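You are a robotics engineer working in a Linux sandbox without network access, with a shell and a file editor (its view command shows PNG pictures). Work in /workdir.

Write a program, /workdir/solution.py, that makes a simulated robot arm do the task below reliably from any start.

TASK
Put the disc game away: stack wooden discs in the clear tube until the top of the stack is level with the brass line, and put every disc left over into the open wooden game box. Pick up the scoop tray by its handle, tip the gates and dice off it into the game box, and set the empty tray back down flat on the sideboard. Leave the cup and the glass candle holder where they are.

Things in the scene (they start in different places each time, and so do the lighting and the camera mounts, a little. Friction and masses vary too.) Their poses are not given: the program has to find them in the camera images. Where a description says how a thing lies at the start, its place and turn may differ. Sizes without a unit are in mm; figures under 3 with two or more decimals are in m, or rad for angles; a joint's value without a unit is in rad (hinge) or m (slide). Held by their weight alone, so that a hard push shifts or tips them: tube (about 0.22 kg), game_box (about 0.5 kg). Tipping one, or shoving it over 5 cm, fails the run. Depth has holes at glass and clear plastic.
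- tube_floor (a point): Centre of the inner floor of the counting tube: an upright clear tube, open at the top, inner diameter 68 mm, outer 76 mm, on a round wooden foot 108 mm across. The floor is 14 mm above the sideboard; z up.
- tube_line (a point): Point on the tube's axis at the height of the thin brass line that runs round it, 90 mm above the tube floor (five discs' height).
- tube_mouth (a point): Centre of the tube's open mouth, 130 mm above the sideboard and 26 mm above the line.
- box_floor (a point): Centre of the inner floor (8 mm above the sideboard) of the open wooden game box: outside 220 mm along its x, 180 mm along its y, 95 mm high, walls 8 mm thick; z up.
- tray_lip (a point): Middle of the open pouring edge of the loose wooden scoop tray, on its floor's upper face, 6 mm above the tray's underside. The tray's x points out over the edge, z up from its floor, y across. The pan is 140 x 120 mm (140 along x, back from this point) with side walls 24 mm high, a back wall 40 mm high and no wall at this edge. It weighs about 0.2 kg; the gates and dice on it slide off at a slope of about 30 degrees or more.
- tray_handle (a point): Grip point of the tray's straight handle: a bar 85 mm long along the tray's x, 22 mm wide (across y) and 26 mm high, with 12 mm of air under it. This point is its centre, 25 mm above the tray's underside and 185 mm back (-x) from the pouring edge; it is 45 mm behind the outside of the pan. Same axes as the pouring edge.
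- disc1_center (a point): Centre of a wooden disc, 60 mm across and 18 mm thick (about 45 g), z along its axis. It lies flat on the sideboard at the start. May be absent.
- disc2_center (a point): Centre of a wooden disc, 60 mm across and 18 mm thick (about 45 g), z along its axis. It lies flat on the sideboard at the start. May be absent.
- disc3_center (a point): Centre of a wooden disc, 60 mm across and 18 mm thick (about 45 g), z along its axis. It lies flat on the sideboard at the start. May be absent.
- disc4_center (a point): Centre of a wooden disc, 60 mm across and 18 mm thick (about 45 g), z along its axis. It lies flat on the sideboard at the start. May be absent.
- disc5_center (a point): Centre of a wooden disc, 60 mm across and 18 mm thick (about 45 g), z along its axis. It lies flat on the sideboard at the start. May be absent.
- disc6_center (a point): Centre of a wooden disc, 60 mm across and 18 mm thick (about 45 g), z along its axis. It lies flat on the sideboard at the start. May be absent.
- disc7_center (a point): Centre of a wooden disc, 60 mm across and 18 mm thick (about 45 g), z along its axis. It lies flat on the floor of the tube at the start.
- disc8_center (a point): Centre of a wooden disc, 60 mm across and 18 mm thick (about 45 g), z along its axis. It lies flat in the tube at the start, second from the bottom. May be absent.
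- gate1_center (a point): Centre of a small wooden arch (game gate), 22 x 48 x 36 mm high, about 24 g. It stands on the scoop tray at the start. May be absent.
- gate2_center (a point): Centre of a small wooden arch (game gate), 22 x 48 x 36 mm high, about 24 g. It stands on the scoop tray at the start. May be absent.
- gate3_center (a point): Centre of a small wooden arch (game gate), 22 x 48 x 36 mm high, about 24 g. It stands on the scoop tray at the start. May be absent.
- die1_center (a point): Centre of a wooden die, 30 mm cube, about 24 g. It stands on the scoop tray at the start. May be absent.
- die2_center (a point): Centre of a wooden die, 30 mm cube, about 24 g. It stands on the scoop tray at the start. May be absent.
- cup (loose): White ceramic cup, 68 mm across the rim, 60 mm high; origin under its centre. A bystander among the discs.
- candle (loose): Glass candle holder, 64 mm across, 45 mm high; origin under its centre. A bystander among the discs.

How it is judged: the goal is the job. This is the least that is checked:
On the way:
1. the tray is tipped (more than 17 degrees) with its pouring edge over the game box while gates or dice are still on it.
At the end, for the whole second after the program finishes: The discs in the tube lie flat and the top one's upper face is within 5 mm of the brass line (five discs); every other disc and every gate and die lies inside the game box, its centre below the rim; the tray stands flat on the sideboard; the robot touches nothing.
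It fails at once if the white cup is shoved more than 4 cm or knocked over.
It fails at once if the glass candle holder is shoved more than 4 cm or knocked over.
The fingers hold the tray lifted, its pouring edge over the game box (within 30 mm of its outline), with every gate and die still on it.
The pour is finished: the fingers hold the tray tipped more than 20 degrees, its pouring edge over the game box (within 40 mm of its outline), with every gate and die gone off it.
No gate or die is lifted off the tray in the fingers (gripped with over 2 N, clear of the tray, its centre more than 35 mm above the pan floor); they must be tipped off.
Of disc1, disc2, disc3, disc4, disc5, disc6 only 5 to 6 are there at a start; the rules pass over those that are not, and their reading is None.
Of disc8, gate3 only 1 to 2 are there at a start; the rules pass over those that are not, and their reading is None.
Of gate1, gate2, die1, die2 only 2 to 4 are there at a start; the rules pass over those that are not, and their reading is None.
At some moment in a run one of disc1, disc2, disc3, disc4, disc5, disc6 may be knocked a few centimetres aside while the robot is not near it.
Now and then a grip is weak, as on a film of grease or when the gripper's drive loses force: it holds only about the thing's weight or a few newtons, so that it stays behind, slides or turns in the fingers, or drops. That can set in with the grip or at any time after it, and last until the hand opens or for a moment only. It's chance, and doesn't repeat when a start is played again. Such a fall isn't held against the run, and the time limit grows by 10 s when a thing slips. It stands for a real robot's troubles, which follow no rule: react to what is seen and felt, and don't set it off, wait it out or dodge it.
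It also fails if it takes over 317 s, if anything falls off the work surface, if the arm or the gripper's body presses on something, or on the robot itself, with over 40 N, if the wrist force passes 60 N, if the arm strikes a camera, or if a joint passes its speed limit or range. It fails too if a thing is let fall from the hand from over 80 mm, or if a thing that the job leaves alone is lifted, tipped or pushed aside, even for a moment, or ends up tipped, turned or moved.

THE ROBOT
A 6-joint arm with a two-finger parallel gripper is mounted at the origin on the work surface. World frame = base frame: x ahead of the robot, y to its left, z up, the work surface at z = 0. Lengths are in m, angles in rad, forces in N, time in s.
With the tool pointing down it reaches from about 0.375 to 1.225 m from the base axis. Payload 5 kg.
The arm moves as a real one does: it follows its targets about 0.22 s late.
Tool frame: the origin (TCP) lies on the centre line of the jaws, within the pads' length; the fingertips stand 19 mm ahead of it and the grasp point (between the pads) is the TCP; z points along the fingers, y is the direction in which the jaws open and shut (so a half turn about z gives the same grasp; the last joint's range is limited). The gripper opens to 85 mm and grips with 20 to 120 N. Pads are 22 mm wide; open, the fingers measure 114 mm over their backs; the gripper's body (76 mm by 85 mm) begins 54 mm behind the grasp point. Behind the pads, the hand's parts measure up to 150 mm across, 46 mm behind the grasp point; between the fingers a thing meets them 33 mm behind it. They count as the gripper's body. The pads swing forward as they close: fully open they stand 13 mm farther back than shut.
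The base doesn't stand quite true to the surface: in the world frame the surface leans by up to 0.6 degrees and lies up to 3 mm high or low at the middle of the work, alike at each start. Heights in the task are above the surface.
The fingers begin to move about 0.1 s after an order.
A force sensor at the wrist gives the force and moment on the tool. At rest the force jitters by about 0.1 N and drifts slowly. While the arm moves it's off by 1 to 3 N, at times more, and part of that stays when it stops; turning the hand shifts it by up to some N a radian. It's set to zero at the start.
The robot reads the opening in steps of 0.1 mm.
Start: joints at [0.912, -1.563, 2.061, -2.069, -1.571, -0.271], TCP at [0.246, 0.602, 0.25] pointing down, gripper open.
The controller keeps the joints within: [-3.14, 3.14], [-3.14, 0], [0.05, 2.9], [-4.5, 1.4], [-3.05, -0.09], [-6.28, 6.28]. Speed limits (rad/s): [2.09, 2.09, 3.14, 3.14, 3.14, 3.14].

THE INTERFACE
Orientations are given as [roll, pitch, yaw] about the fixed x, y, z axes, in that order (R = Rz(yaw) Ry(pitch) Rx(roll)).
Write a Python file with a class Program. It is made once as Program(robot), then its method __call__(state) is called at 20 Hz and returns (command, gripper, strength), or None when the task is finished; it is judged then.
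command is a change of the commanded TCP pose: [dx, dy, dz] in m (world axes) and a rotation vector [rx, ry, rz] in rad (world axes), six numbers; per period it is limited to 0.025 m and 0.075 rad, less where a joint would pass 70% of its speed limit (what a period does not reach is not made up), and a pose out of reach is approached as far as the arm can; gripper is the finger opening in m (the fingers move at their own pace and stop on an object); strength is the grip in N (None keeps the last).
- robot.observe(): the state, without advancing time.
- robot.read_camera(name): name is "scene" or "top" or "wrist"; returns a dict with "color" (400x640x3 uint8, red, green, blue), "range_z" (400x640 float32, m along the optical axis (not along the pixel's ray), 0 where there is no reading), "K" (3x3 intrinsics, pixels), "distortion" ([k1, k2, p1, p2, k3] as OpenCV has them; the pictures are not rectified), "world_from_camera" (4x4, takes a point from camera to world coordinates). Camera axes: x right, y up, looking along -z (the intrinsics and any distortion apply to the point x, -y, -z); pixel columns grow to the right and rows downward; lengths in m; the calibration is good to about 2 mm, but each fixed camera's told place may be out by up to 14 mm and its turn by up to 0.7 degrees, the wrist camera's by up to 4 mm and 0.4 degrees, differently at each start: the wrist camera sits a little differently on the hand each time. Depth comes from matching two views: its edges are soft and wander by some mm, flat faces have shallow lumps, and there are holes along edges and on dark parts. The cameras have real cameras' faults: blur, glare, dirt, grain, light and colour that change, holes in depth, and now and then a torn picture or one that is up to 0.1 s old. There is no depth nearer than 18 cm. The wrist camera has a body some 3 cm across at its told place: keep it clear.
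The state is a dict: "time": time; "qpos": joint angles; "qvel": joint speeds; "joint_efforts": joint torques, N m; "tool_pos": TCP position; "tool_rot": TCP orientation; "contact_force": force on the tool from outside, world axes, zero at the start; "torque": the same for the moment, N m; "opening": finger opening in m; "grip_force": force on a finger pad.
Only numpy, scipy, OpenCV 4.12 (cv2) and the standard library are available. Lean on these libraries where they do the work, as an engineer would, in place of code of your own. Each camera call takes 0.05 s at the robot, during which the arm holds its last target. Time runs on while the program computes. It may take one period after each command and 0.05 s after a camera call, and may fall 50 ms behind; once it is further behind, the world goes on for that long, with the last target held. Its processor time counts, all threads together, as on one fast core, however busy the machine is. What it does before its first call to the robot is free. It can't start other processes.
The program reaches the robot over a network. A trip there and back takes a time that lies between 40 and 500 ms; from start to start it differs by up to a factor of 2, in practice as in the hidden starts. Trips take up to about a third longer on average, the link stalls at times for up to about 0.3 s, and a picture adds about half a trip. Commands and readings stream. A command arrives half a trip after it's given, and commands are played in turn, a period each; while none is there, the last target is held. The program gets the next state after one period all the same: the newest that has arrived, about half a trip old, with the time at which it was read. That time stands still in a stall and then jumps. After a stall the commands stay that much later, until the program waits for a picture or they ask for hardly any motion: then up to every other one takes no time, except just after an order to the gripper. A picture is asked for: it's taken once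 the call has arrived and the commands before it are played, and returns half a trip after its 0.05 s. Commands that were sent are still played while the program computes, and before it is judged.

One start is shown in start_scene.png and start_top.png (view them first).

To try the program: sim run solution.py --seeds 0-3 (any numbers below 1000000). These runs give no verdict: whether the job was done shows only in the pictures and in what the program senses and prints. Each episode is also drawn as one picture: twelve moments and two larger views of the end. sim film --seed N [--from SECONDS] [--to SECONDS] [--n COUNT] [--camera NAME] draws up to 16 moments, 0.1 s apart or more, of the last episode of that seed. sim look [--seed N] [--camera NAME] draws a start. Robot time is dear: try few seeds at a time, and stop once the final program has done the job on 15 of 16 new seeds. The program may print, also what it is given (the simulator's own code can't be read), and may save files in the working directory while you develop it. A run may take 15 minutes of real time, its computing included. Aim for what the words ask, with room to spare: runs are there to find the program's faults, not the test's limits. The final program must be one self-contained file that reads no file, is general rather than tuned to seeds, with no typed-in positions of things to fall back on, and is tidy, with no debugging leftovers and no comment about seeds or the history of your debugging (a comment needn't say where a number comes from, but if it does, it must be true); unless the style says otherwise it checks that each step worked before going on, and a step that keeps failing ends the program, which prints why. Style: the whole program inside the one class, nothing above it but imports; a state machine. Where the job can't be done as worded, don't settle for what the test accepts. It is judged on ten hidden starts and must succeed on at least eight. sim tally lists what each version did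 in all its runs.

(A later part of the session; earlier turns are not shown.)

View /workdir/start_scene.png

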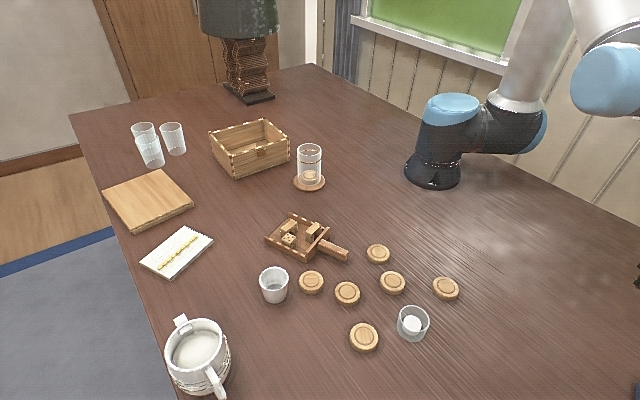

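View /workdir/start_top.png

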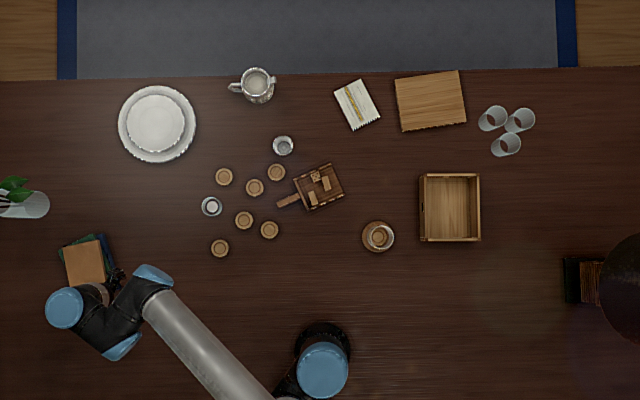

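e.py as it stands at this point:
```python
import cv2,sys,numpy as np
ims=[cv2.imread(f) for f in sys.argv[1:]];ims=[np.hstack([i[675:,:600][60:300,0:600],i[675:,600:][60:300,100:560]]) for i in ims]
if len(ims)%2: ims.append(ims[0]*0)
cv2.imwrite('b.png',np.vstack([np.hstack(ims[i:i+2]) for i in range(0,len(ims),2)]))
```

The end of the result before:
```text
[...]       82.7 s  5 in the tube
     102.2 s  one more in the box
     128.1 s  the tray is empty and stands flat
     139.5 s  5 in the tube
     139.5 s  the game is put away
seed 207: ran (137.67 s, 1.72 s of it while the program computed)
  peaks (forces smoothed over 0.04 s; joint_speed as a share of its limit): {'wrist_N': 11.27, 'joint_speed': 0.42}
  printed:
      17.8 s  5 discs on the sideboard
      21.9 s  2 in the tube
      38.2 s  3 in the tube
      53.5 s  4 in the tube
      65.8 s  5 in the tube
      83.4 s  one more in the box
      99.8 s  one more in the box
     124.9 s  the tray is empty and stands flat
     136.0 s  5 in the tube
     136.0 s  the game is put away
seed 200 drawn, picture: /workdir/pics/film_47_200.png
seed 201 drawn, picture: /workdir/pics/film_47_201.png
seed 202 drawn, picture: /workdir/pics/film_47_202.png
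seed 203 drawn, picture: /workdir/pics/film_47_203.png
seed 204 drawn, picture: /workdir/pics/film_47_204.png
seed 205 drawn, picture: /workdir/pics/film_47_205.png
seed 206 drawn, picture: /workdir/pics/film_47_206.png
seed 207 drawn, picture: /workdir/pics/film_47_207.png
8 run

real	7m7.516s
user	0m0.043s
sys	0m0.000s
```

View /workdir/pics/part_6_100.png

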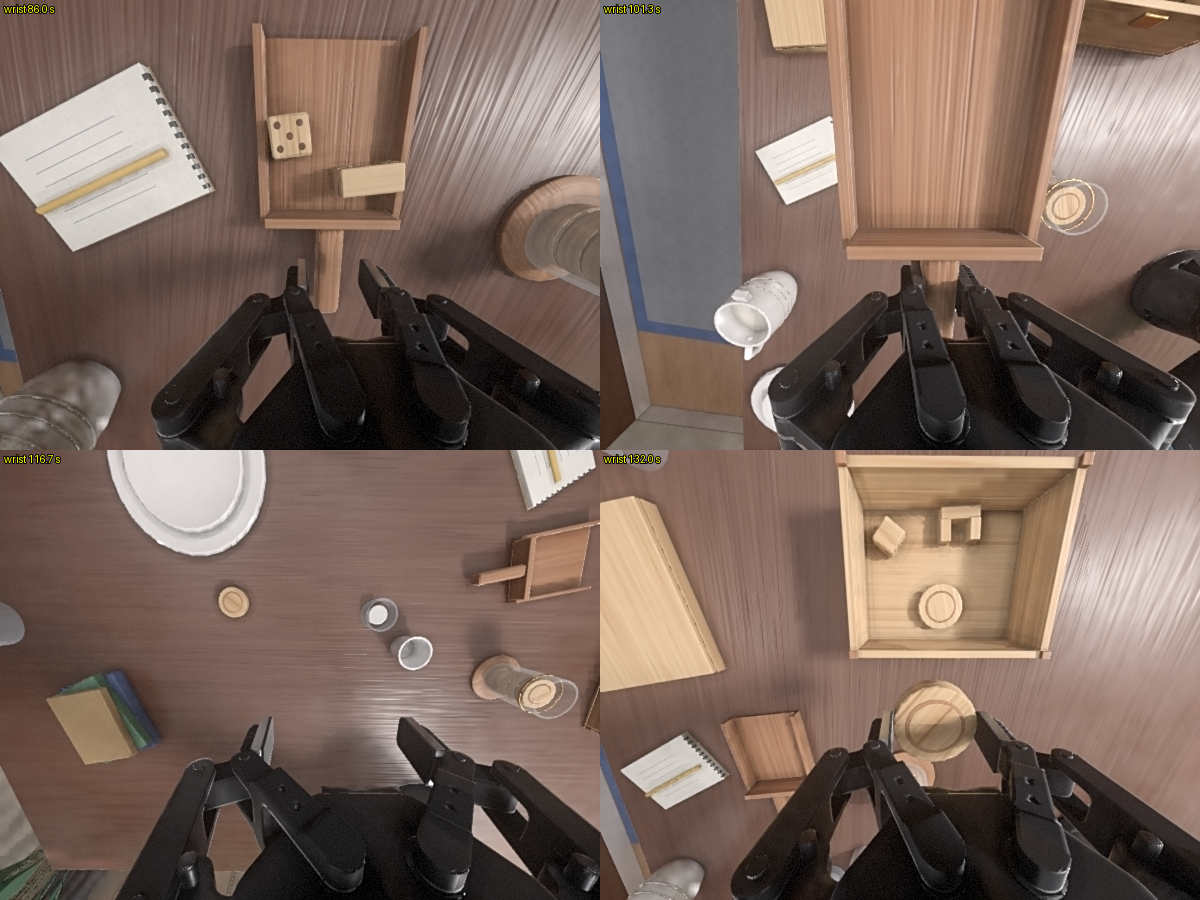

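```bash
cd /workdir; python3 e.py pics/film_47_20?.png; cp b.png c.png; time sim run solution.py --seeds 208-215; python3 e.py pics/film_*_20[89].png pics/film_*_21[0-5].png; sim tally
```

View /workdir/pics/film_47_205.png

View /workdir/c.png

View /workdir/b.png

```text
seed 208: ran (161.32 s, 2.42 s of it while the program computed)
  peaks (forces smoothed over 0.04 s; joint_speed as a share of its limit): {'wrist_N': 13.53, 'joint_speed': 0.47}
  printed:
      17.8 s  6 discs on the sideboard
      22.5 s  2 in the tube
      36.9 s  3 in the tube
      38.9 s  a disc is not where it was
      53.3 s  4 in the tube
      59.3 s  a disc is not held firmly
      73.1 s  5 in the tube
      88.6 s  one more in the box
     105.4 s  one more in the box
     125.8 s  one more in the box
     149.4 s  the tray is empty and stands flat
     159.7 s  5 in the tube
     159.7 s  the game is put away
seed 209: ran (168.65 s, 2.27 s of it while the program computed)
  peaks (forces smoothed over 0.04 s; joint_speed as a share of its limit): {'wrist_N': 13.18, 'joint_speed': 0.4}
  printed:
      18.2 s  6 discs on the sideboard
      23.1 s  2 in the tube
      40.0 s  3 in the tube
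      54.9 s  4 in the tube
      71.0 s  5 in the tube
      90.8 s  one more in the box
     109.6 s  one more in the box
     129.0 s  one more in the box
     156.1 s  the tray is empty and stands flat
     166.9 s  5 in the tube
     166.9 s  the game is put away
seed 210: ran (179.07 s, 2.85 s of it while the program computed)
  peaks (forces smoothed over 0.04 s; joint_speed as a share of its limit): {'wrist_N': 13.49, 'joint_speed': 0.47}
  printed:
      18.6 s  6 discs on the sideboard
      23.5 s  2 in the tube
      37.4 s  3 in the tube
      43.5 s  a disc is not held firmly
      57.4 s  4 in the tube
      72.9 s  5 in the tube
      91.1 s  one more in the box
      99.4 s  a disc is not held firmly
     116.8 s  one more in the box
     123.8 s  a disc is not held firmly
     140.4 s  one more in the box
     165.1 s  the tray is empty and stands flat
     177.4 s  5 in the tube
     177.4 s  the game is put away
seed 211: ran (160.92 s, 2.27 s of it while the program computed)
  peaks (forces smoothed over 0.04 s; joint_speed as a share of its limit): {'wrist_N': 14.01, 'joint_speed': 0.52}
  printed:
      17.8 s  6 discs on the sideboard
      22.3 s  1 in the tube
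      37.4 s  2 in the tube
      53.1 s  3 in the tube
      56.6 s  a disc needs another approach
      71.5 s  4 in the tube
      87.7 s  5 in the tube
     104.2 s  one more in the box
     122.3 s  one more in the box
     148.2 s  the tray is empty and stands flat
     159.2 s  5 in the tube
     159.2 s  the game is put away
seed 212: ran (160.17 s, 2.46 s of it while the program computed)
  peaks (forces smoothed over 0.04 s; joint_speed as a share of its limit): {'wrist_N': 13.31, 'joint_speed': 0.4}
  printed:
      16.6 s  6 discs on the sideboard
      21.2 s  2 in the tube
      37.4 s  3 in the tube
      53.0 s  4 in the tube
      68.0 s  5 in the tube
      82.5 s  one more in the box
     100.4 s  one more in the box
     107.0 s  a disc is not held firmly
     121.9 s  one more in the box
     147.9 s  the tray is empty and stands flat
     158.6 s  5 in the tube
     158.6 s  the game is put away
seed 213: ran (127.92 s, 1.83 s of it while the program computed)
  peaks (forces smoothed over 0.04 s; joint_speed as a share of its limit): {'wrist_N': 12.13, 'joint_speed': 0.5}
  printed:
      17.6 s  5 discs on the sideboard
      22.0 s  1 in the tube
      35.7 s  2 in the tube
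      49.3 s  3 in the tube
      62.5 s  4 in the tube
      76.9 s  5 in the tube
      92.0 s  one more in the box
     115.2 s  the tray is empty and stands flat
     126.3 s  5 in the tube
     126.3 s  the game is put away
seed 214: ran (136.81 s, 1.93 s of it while the program computed)
  peaks (forces smoothed over 0.04 s; joint_speed as a share of its limit): {'wrist_N': 11.75, 'joint_speed': 0.45}
  printed:
      17.1 s  5 discs on the sideboard
      21.2 s  1 in the tube
      38.1 s  2 in the tube
      51.7 s  3 in the tube
      66.4 s  4 in the tube
      81.3 s  5 in the tube
      97.3 s  one more in the box
     124.3 s  the tray is empty and stands flat
     135.2 s  5 in the tube
     135.2 s  the game is put away
seed 215: ran (151.37 s, 1.96 s of it while the program computed)
  peaks (forces smoothed over 0.04 s; joint_speed as a share of its limit): {'wrist_N': 11.06, 'joint_speed': 0.45}
  printed:
      17.3 s  6 discs on the sideboard
      21.5 s  2 in the tube
      35.6 s  3 in the tube
      50.4 s  4 in the tube
      64.5 s  5 in the tube
      78.5 s  one more in the box
      96.5 s  one more in the box
     113.5 s  one more in the box
     138.6 s  the tray is empty and stands flat
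     149.7 s  5 in the tube
     149.7 s  the game is put away
seed 208 drawn, picture: /workdir/pics/film_55_208.png
seed 209 drawn, picture: /workdir/pics/film_55_209.png
seed 210 drawn, picture: /workdir/pics/film_55_210.png
seed 211 drawn, picture: /workdir/pics/film_55_211.png
seed 212 drawn, picture: /workdir/pics/film_55_212.png
seed 213 drawn, picture: /workdir/pics/film_55_213.png
seed 214 drawn, picture: /workdir/pics/film_55_214.png
seed 215 drawn, picture: /workdir/pics/film_55_215.png
8 run
versions 1-3: 13 runs
version 4, e1.py: 1 runs, on seeds 0; peak wrist force 2 N, highest fall 0 mm, largest shift of a thing to be left alone 0 mm
version 5, e2.py: 1 runs, on seeds 0; peak wrist force 6 N, highest fall 0 mm, largest shift of a thing to be left alone 0 mm
version 6, dev.py: 1 runs, on seeds 11; peak wrist force 10 N, highest fall 46 mm, largest shift of a thing to be left alone 0 mm
version 7, dev.py: 4 runs, on seeds 3-6; peak wrist force 12 N, highest fall 56 mm, largest shift of a thing to be left alone 1 mm
version 8, dev.py: 6 runs, on seeds 20-25; peak wrist force 14 N, highest fall 51 mm, largest shift of a thing to be left alone 0 mm
version 9, dev.py: 1 runs, on seeds 23; peak wrist force 73 N, highest fall 63 mm, largest shift of a thing to be left alone 0 mm
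version 10, dev.py: 1 runs, on seeds 22; peak wrist force 7 N, highest fall 84 mm, largest shift of a thing to be left alone 0 mm
version 11, dev.py: 1 runs, on seeds 23; peak wrist force 33 N, highest fall 64 mm, largest shift of a thing to be left alone 0 mm
version 12, dev.py: 1 runs, on seeds 25; peak wrist force 11 N, highest fall 6 mm, largest shift of a thing to be left alone 0 mm
version 13, dev.py: 1 runs, on seeds 25; peak wrist force 12 N, highest fall 2 mm, largest shift of a thing to be left alone 0 mm
version 14, solution.py: 8 runs, on seeds 100-107; peak wrist force 26 N, highest fall 62 mm, largest shift of a thing to be left alone 0 mm
version 15, solution.py as it stands: 16 runs, on seeds 200-215; peak wrist force 15 N, highest fall 70 mm, largest shift of a thing to be left alone 0 mm

real	6m12.154s
user	0m0.041s
sys	0m0.008s
```

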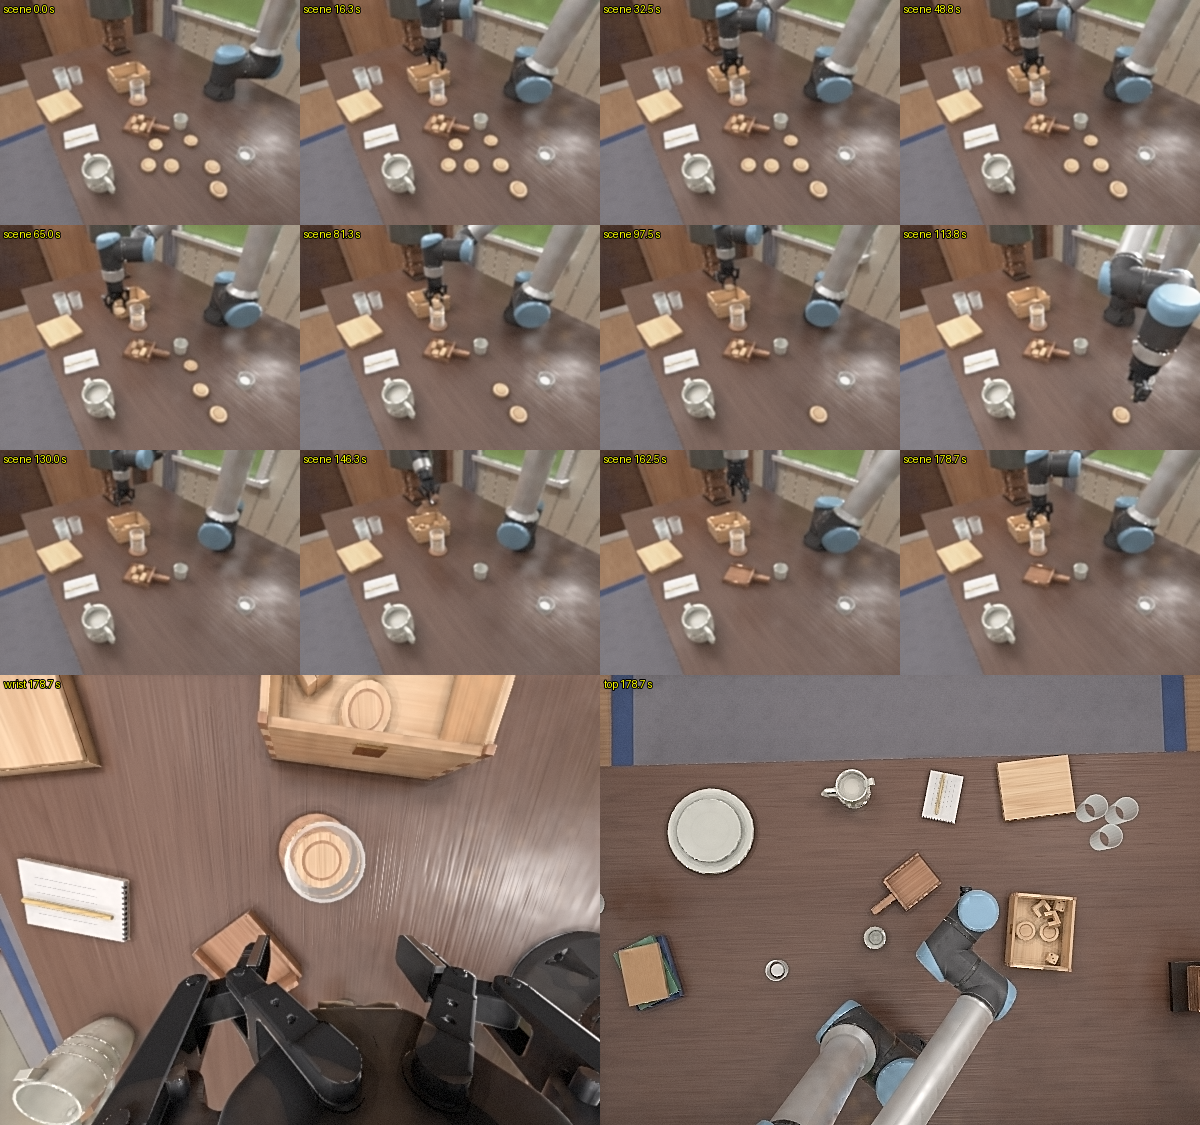

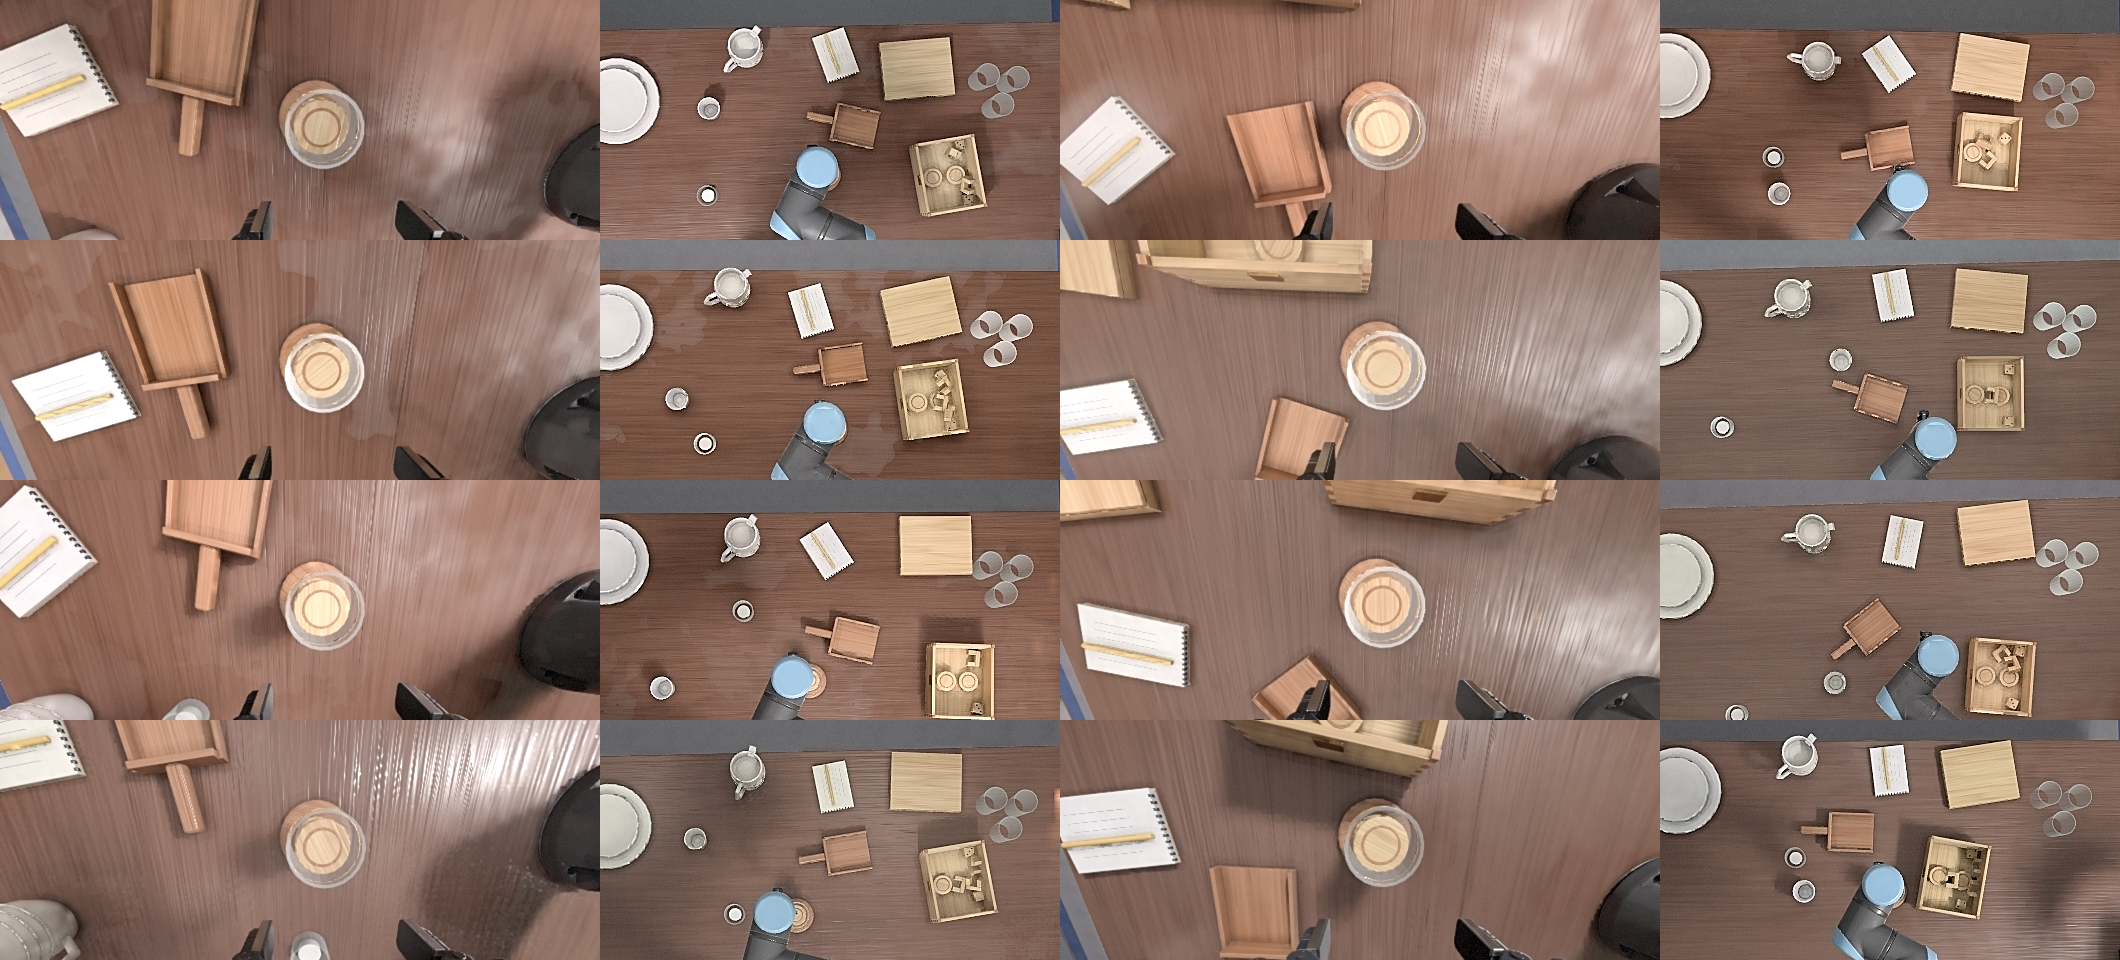

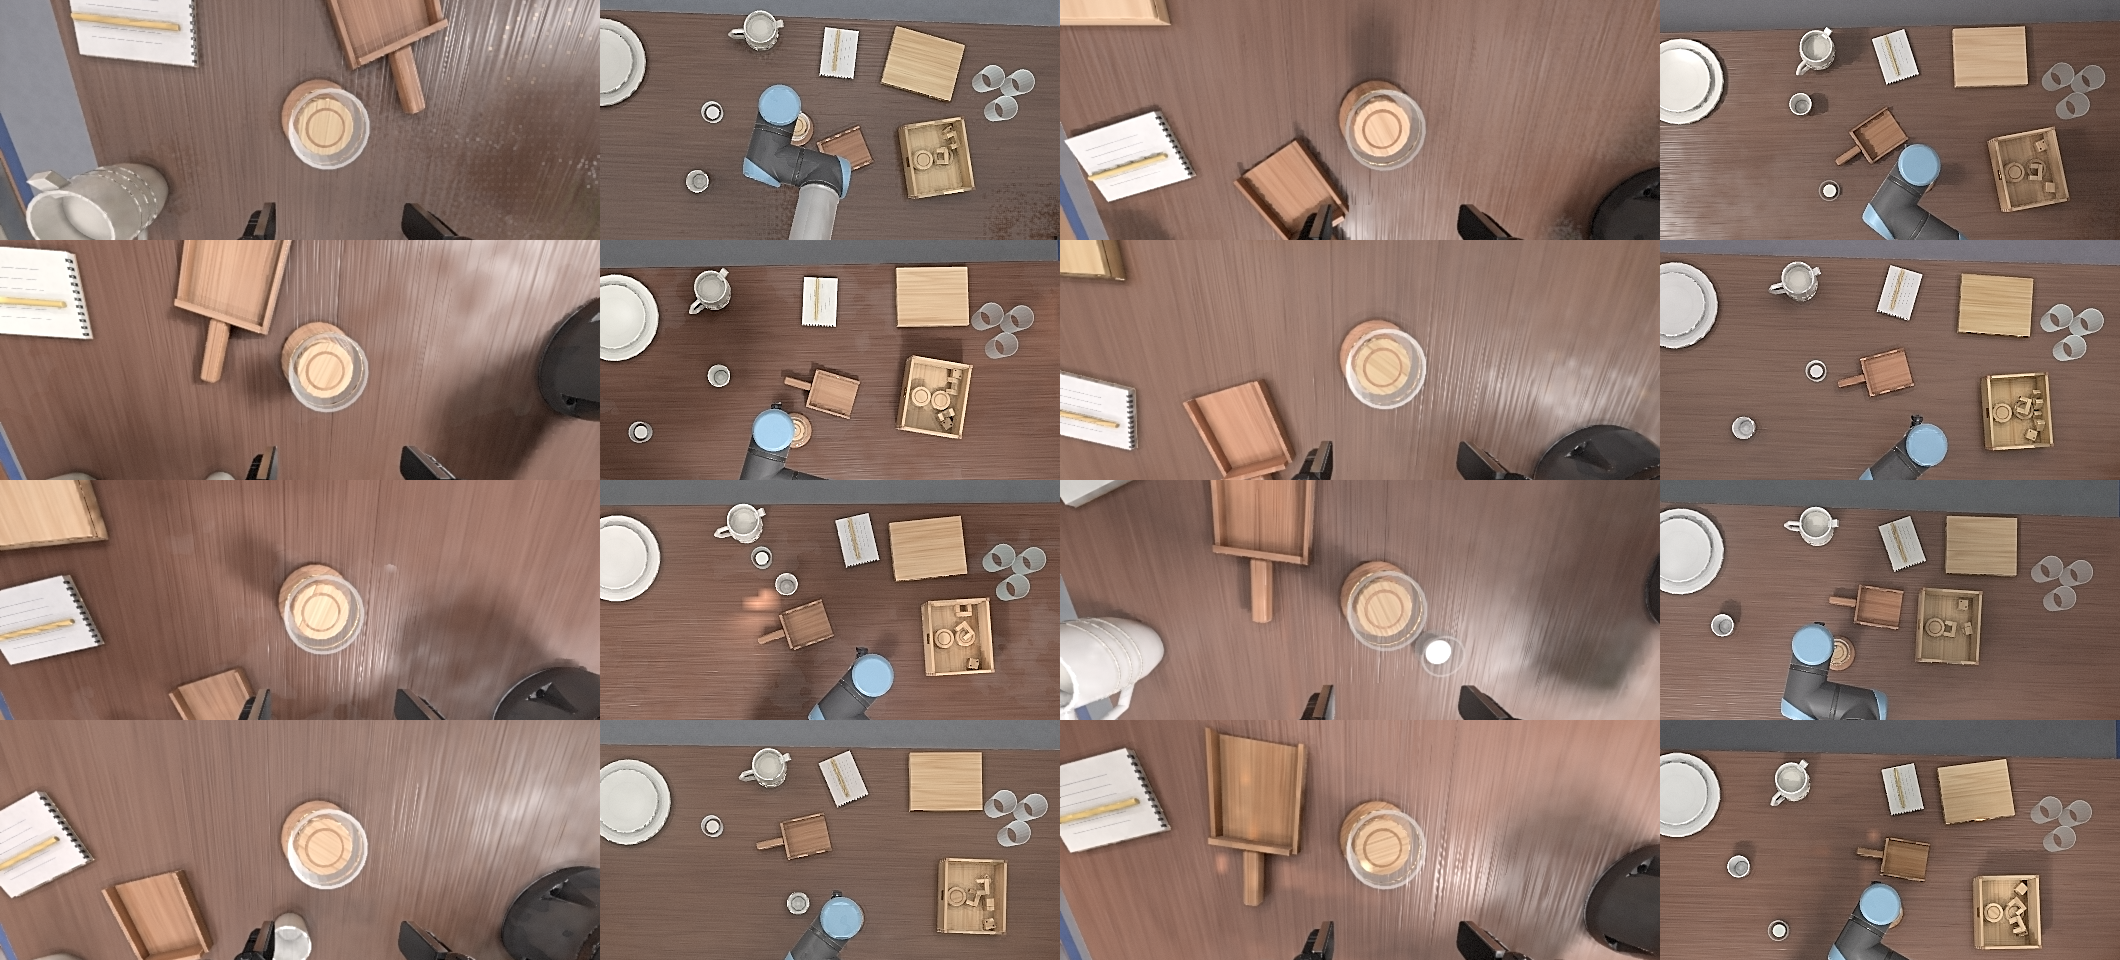

